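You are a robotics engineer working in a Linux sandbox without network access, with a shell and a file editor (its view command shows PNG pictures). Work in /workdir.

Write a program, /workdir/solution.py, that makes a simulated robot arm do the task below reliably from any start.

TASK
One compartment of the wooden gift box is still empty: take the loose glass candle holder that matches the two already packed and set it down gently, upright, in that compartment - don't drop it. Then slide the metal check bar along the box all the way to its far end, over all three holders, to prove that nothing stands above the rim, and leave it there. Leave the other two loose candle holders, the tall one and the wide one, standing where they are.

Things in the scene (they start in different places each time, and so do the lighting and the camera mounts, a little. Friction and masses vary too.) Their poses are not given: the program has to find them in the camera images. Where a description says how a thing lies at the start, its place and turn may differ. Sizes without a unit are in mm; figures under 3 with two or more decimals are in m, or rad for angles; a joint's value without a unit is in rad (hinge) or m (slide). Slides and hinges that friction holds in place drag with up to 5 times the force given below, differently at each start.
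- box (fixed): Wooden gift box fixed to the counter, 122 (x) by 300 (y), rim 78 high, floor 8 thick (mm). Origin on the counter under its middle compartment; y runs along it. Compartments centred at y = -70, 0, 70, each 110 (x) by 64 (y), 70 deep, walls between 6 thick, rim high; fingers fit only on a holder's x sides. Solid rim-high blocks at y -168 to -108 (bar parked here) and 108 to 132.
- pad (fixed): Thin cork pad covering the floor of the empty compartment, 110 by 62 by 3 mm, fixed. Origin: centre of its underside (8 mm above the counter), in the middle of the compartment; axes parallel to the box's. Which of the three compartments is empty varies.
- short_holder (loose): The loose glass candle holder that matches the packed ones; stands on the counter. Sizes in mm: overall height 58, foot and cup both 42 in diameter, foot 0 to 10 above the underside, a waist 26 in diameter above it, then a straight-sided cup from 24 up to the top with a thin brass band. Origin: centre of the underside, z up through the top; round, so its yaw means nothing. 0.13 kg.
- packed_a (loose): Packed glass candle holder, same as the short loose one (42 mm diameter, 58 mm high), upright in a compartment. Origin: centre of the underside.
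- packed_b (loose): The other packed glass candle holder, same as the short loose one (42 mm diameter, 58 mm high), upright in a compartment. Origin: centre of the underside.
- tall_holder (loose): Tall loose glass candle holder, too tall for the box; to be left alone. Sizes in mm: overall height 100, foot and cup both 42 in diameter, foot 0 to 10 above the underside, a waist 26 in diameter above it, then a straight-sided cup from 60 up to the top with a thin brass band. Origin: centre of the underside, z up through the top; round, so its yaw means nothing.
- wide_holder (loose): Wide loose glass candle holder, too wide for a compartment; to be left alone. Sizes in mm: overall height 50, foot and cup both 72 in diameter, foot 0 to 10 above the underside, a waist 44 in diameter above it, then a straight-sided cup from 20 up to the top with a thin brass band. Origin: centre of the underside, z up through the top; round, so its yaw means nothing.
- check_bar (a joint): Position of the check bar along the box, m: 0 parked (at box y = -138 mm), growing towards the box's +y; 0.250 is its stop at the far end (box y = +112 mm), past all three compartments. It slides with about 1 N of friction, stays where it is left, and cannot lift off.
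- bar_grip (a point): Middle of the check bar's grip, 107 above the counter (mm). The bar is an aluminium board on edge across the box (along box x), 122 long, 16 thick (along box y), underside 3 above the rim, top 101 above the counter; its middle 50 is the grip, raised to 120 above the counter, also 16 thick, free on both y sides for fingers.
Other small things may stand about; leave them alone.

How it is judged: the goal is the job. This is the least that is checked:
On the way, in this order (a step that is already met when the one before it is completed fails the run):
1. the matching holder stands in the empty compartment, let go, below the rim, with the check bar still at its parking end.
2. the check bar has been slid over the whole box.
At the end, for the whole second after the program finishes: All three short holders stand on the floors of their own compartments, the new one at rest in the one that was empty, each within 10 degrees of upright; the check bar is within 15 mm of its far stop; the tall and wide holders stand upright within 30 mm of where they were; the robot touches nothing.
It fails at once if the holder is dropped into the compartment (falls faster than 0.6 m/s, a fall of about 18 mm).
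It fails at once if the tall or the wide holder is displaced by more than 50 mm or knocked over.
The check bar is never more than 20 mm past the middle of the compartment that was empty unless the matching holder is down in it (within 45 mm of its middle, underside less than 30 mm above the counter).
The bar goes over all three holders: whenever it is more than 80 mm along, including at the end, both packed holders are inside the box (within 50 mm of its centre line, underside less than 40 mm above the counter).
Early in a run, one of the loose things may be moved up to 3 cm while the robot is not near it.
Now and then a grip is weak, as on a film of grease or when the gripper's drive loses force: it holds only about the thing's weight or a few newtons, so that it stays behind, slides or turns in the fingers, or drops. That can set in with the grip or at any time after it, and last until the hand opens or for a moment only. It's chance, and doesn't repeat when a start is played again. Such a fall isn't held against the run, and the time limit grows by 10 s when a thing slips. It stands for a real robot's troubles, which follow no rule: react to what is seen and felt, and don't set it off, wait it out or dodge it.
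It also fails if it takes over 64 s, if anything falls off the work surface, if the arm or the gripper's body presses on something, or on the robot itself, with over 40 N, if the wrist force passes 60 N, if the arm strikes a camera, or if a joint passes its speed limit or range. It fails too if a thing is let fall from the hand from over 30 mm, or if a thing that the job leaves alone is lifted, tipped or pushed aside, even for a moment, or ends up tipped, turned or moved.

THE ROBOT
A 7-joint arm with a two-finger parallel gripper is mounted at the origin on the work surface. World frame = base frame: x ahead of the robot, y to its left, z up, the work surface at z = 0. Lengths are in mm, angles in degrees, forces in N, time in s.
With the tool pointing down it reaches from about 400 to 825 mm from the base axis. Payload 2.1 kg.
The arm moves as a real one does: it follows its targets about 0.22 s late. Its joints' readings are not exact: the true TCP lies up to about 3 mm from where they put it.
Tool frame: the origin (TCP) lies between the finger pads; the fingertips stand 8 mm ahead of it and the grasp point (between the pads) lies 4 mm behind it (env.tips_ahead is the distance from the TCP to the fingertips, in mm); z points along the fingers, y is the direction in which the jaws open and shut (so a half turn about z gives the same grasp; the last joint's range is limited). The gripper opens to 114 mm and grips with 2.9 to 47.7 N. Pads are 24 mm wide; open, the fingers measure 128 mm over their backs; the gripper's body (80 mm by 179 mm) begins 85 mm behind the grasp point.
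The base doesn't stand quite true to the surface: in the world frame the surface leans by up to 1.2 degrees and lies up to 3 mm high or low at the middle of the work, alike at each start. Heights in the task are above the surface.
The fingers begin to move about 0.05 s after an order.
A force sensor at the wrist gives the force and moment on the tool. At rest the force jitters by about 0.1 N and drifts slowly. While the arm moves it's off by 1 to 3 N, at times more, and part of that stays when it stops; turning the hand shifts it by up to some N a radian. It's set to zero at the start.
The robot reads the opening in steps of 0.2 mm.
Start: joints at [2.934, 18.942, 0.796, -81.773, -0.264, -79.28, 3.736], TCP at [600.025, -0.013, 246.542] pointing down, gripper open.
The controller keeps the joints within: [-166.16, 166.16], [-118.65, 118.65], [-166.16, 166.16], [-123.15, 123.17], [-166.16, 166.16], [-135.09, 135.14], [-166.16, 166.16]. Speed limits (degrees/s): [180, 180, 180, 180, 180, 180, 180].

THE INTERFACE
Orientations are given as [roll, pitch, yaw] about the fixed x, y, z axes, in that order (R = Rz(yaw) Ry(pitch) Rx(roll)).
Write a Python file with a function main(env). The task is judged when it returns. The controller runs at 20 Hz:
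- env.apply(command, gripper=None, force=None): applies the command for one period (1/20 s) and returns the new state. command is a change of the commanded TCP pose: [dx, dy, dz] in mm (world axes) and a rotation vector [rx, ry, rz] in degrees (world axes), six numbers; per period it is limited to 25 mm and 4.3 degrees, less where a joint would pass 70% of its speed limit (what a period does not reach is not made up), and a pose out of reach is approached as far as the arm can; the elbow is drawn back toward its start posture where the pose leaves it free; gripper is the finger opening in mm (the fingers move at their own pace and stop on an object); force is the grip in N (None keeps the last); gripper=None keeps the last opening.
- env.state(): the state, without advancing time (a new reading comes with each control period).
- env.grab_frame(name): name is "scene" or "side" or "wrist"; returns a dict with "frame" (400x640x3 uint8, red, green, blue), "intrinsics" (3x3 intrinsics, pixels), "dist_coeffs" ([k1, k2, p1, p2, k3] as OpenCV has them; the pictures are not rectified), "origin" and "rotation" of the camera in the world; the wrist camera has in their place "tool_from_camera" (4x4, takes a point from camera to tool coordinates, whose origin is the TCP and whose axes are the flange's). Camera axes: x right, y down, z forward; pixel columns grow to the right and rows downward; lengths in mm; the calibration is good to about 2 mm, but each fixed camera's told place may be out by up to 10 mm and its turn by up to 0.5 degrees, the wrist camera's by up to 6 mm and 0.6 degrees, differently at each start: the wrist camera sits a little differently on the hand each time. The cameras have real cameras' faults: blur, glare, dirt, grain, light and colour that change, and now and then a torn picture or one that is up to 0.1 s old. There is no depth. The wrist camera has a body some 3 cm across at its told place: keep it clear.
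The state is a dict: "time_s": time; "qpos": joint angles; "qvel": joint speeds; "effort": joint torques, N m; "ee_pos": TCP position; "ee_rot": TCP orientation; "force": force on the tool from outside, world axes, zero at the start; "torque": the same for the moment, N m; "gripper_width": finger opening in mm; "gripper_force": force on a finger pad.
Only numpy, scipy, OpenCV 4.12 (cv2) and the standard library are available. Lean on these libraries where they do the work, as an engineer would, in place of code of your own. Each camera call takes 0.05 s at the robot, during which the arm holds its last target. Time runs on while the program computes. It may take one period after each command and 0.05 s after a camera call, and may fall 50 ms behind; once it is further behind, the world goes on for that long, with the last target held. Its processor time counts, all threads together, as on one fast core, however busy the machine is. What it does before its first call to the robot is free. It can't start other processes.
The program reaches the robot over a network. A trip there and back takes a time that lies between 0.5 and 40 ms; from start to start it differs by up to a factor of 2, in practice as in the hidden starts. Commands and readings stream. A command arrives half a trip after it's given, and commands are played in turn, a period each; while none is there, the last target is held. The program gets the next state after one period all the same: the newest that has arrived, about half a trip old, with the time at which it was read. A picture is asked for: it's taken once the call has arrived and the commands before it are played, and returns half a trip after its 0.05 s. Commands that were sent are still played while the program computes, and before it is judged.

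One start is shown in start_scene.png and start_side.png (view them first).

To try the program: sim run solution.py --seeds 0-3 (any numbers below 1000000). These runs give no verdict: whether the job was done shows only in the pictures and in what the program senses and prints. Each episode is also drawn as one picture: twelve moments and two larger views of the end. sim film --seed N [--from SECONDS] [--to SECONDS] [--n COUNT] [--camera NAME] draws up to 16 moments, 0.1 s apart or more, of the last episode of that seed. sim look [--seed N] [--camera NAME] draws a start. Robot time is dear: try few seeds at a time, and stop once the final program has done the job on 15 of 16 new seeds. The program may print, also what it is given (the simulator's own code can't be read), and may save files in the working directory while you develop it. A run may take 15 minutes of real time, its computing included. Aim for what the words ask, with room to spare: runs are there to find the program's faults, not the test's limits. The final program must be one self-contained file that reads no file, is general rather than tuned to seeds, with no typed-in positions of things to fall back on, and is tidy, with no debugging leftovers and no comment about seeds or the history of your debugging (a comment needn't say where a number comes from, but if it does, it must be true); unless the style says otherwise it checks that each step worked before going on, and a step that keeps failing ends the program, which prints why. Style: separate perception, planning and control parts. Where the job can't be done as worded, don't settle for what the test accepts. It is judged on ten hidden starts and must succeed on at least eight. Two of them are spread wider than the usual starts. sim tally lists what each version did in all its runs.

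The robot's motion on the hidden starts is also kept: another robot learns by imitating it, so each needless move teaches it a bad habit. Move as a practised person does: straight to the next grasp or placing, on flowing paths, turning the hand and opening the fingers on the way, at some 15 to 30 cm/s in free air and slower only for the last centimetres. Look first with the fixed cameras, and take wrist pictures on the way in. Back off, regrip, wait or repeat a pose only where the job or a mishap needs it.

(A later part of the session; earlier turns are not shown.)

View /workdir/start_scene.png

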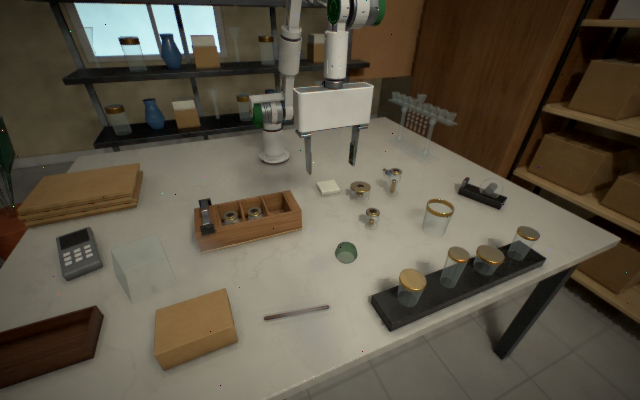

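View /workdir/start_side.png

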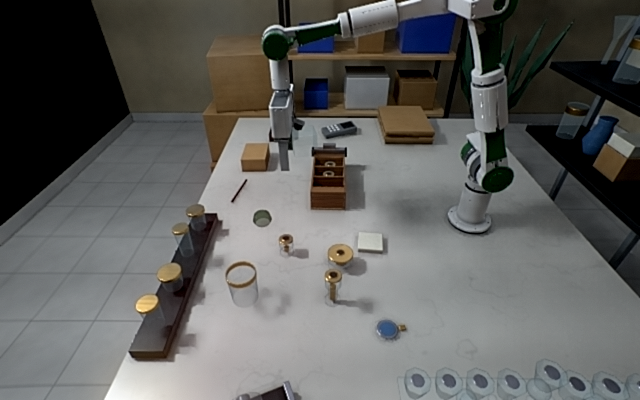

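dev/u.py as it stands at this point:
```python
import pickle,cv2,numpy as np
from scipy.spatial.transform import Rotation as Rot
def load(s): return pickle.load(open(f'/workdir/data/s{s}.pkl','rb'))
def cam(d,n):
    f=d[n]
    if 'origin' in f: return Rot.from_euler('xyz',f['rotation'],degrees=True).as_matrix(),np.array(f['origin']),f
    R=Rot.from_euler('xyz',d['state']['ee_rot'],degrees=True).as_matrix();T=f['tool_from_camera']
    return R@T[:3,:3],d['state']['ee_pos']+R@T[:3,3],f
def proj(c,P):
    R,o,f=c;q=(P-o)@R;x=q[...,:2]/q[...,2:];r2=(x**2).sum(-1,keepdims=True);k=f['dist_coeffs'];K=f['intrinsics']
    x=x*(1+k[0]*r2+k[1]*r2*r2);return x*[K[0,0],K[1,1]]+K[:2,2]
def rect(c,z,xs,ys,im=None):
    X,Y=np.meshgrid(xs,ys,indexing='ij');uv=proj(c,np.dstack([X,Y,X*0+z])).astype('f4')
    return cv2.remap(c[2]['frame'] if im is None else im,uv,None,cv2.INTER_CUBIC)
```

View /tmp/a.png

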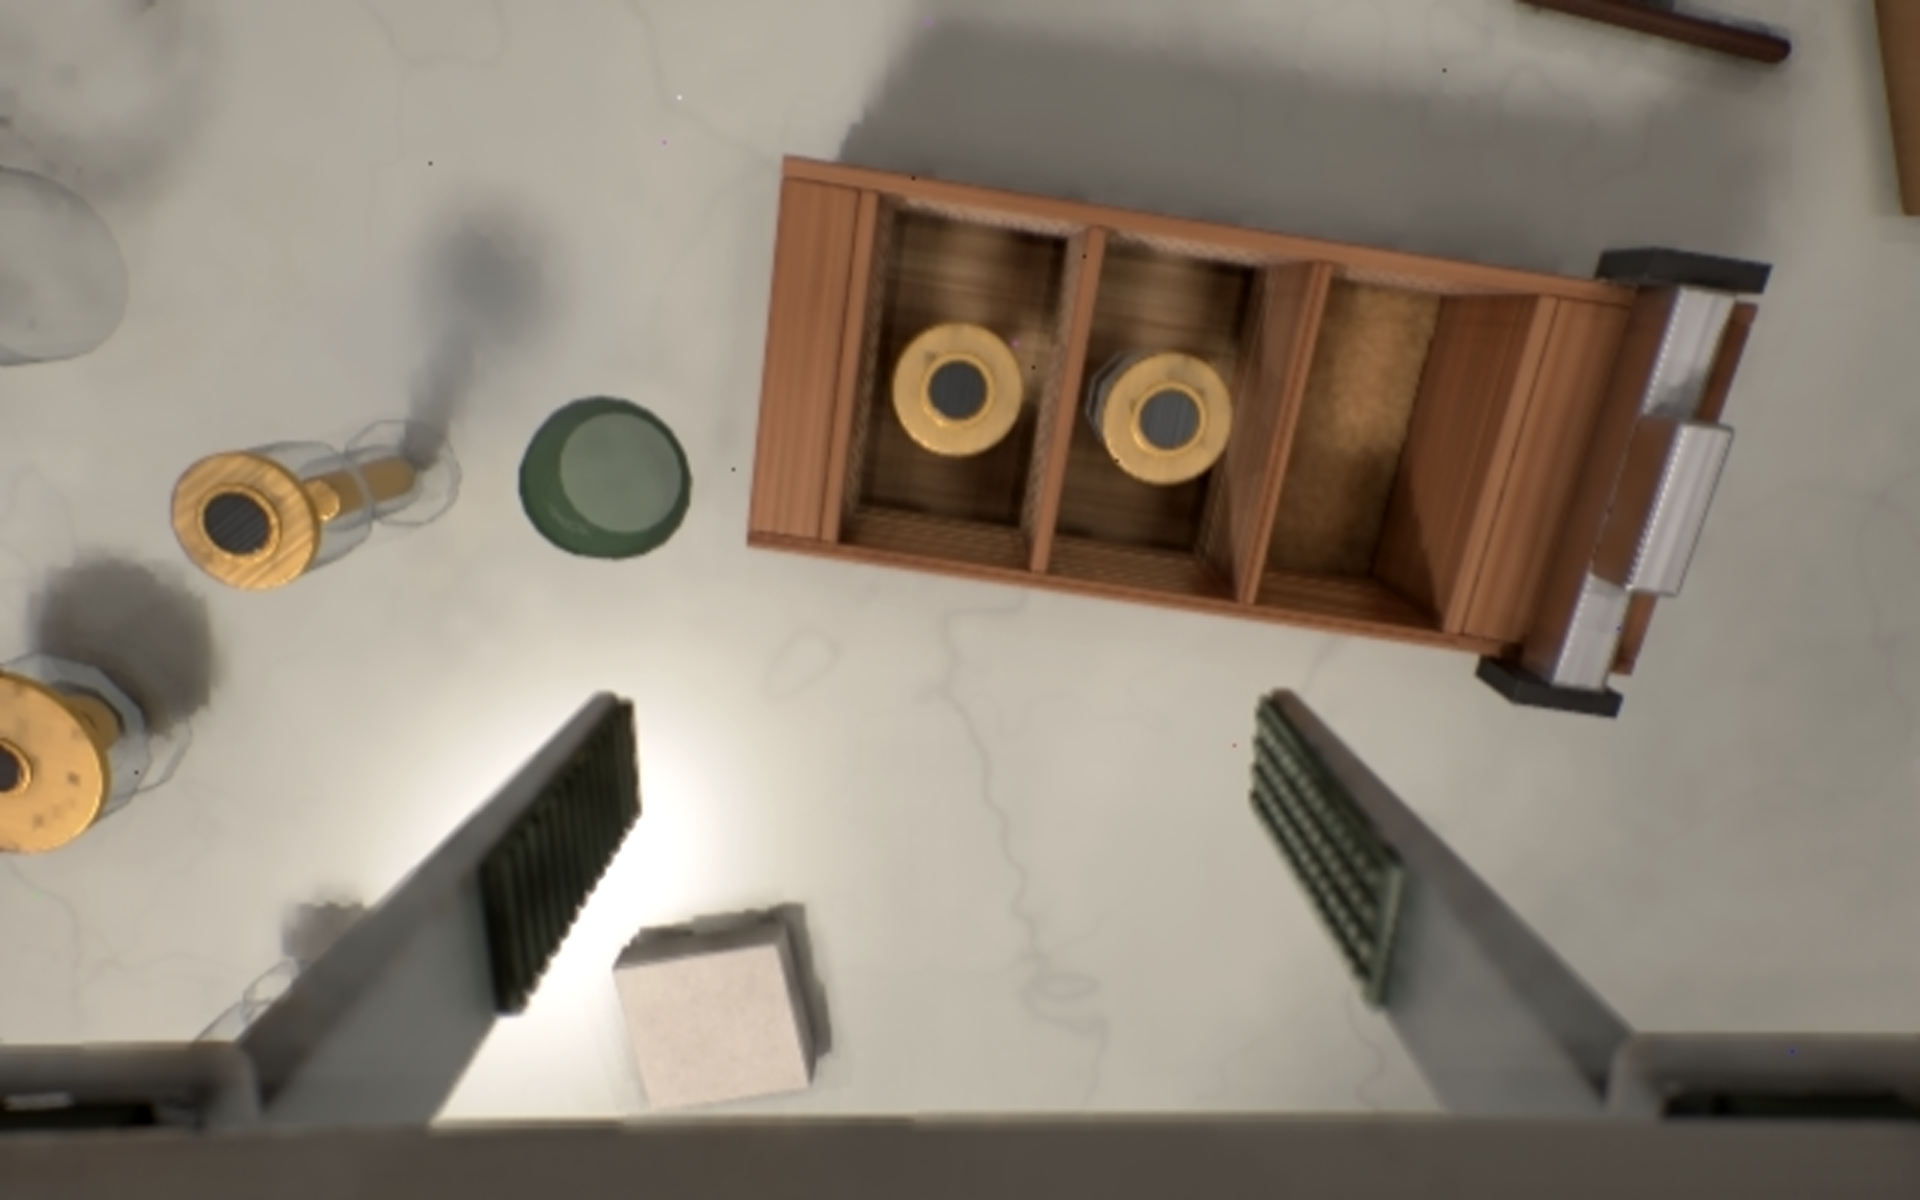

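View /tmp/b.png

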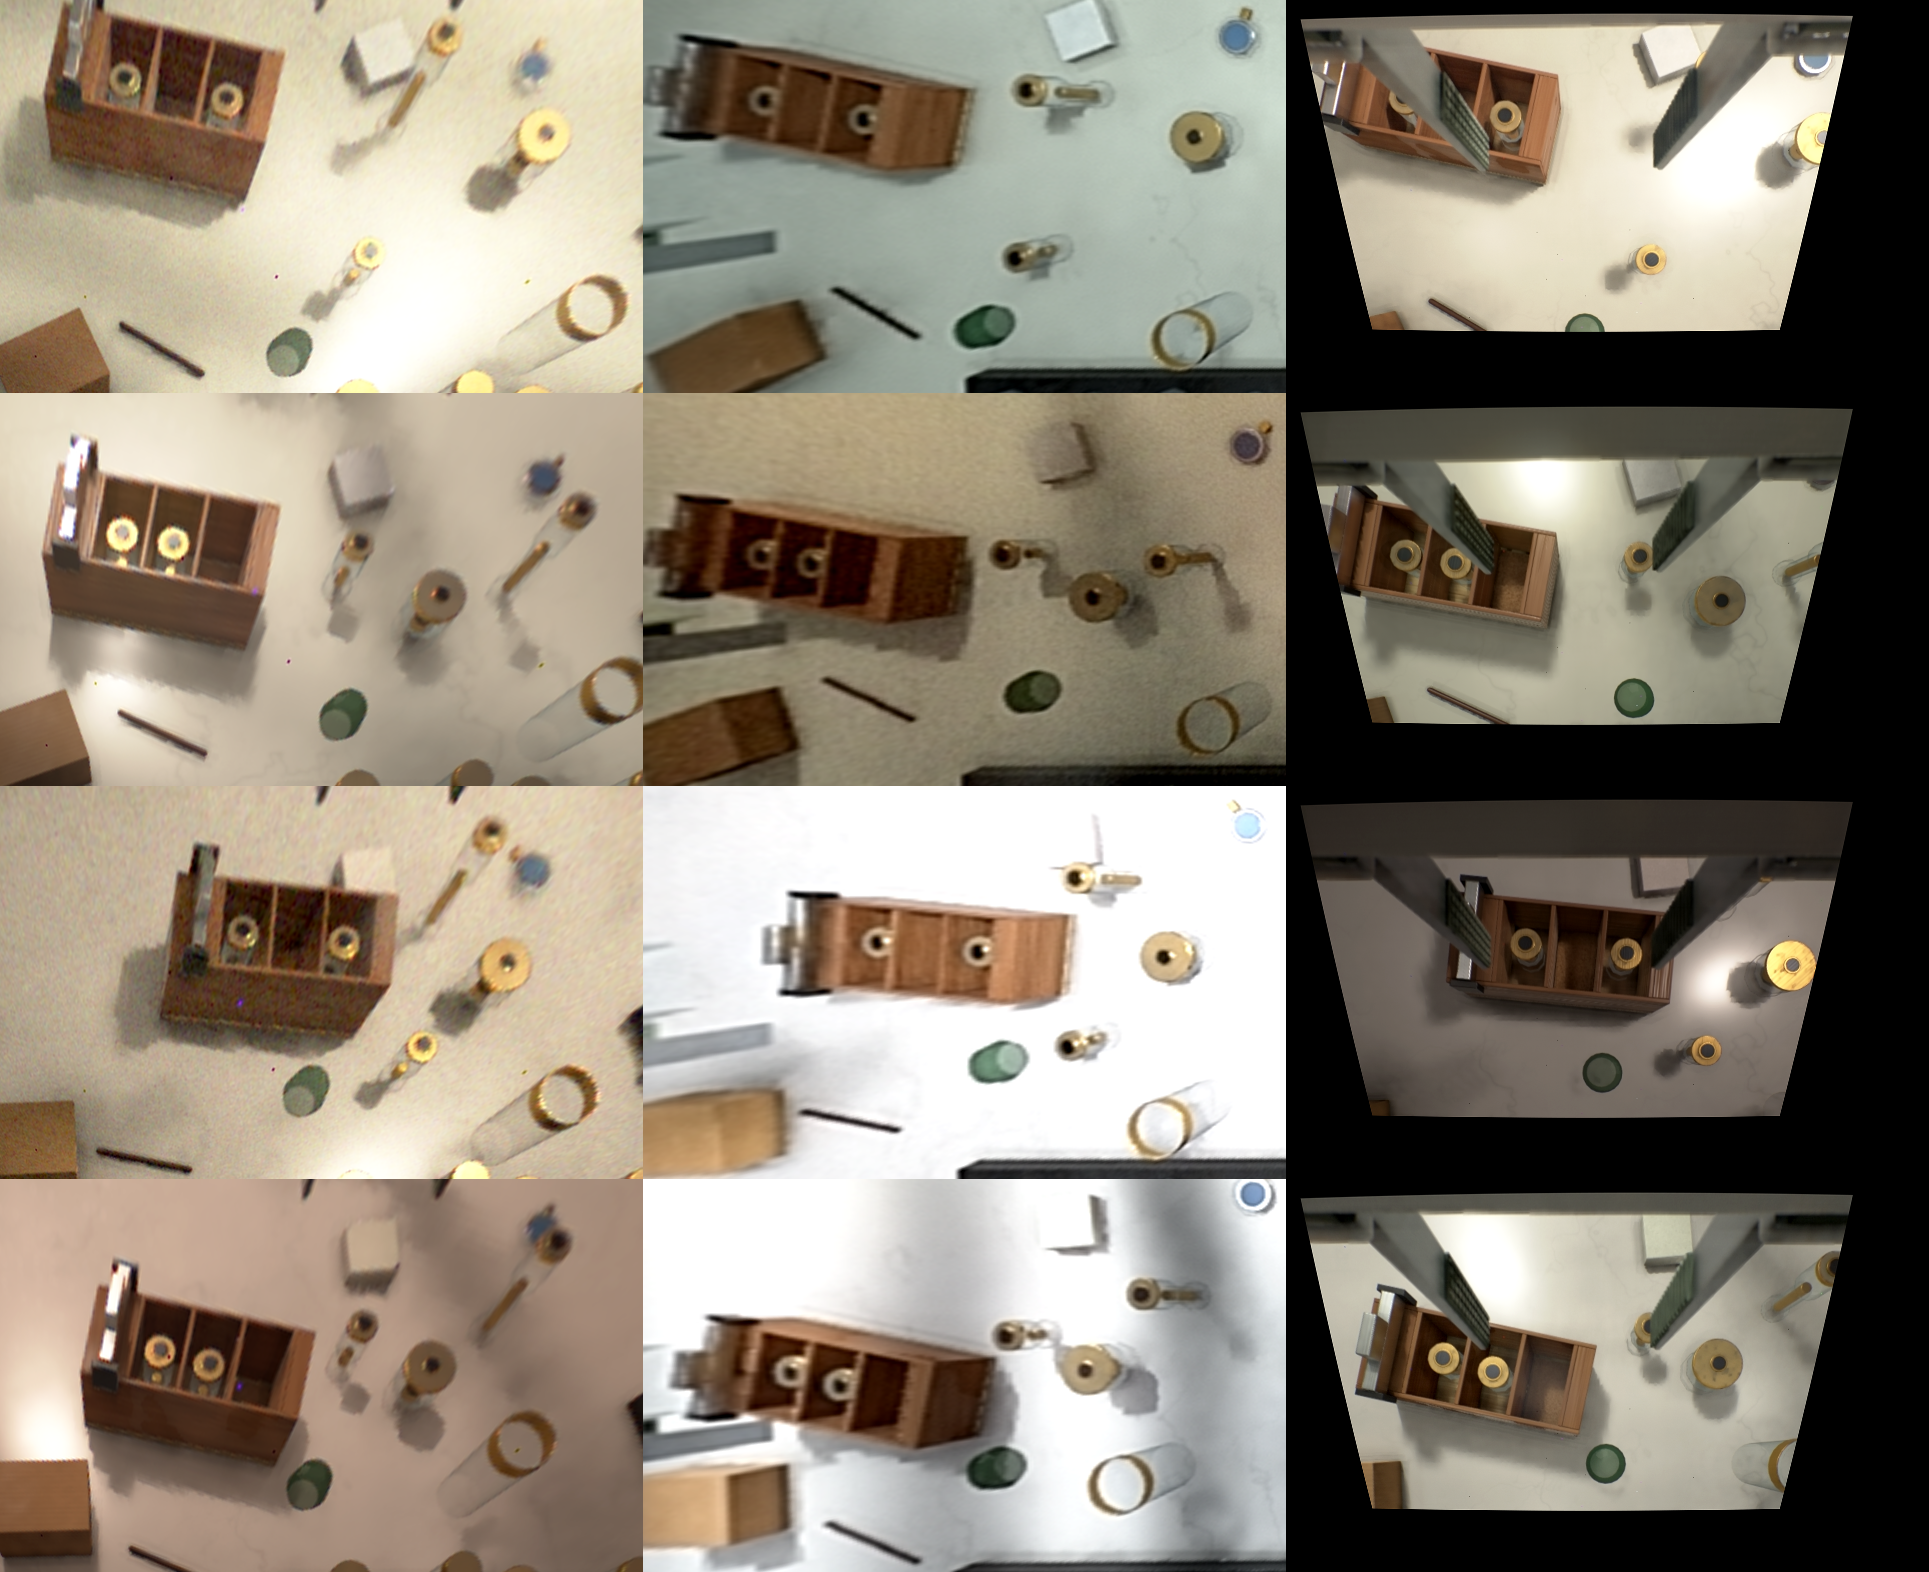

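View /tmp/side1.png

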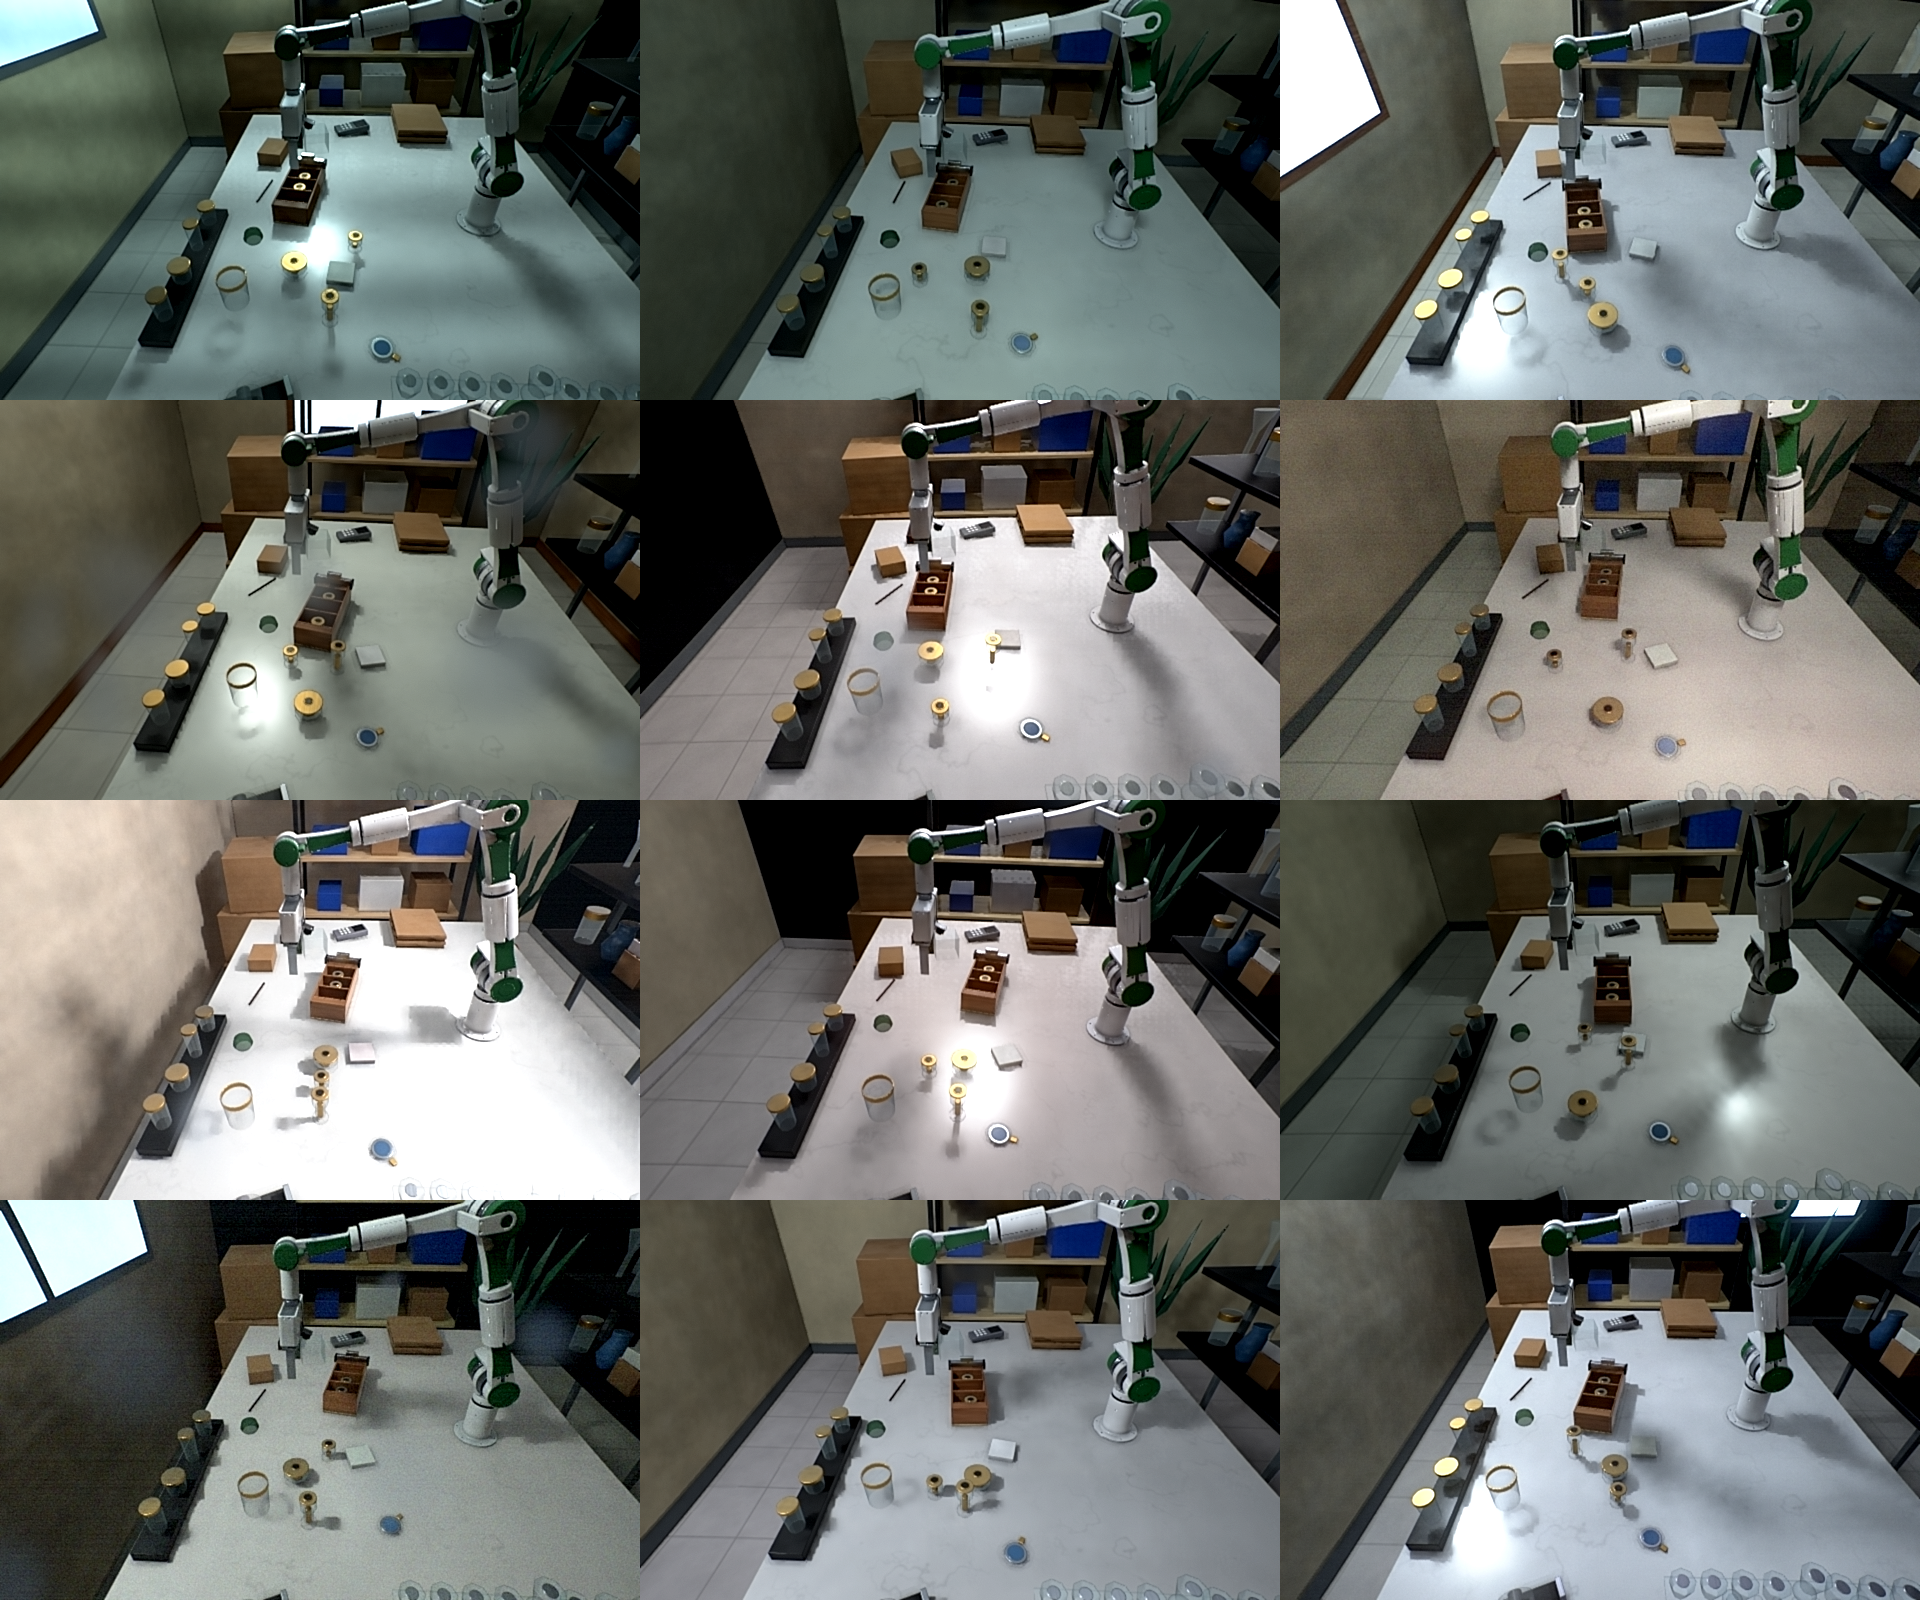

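```bash
cd /workdir/dev; python - <<'E'
from u import *
D=[load(s) for s in range(24)]
print(D[0]['wrist'].keys(), np.array([d['wrist']['tool_from_camera'][:3,3] for d in D]).std(0),np.array([d['wrist']['intrinsics'] for d in D]).std(0))
ims=[]
for s in (10,9):
  d=D[s];f=d['wrist'];T=f['tool_from_camera'];c=(T[:3,:3],T[:3,3],f)
  im=cv2.resize(f['frame'][200:,:,::-1],None,fx=3,fy=3,interpolation=cv2.INTER_CUBIC)
  def line(a,b,col):
    p=proj(c,np.linspace(a,b,10).astype(float));p=(p-[0,200]+.5)*3-.5;cv2.polylines(im,[p.round().astype('i4')],False,col,1)
  for sg in(1,-1):
    w=56.8
    line([12,sg*w,8],[-12,sg*w,8],(0,0,255));line([-12,sg*w,8],[-12,sg*w,-40],(0,0,255));line([12,sg*w,8],[12,sg*w,-40],(0,0,255));line([12,sg*(w+7),8],[12,sg*(w+7),-89],(0,255,0))
  line([40,-60,-89],[40,60,-89],(255,0,0));ims.append(im)
cv2.imwrite('/tmp/a.png',np.vstack(ims))
d=D[5];c=cam(d,'side');im=cv2.resize(d['side']['frame'][30:200,230:360,::-1],None,fx=7,fy=7,interpolation=cv2.INTER_CUBIC)
for P in ([600,0,245],[678,0,415],[522,0,334],[560,90,334],[640,90,334],[522,0,415]):
  p=(proj(c,np.array(P,float))-[230,30]+.5)*7;cv2.circle(im,tuple(p.astype(int).tolist()),4,(0,0,255),-1)
cv2.imwrite('/tmp/b.png',im)
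E
```

View /tmp/a.png

View /tmp/b.png

```text
dict_keys(['frame', 'intrinsics', 'dist_coeffs', 'tool_from_camera']) [0.00415803 0.00517309 0.00338492] [[5.68434189e-14 0.00000000e+00 1.13686838e-13]
 [0.00000000e+00 5.68434189e-14 8.52651283e-14]
 [0.00000000e+00 0.00000000e+00 0.00000000e+00]]
```

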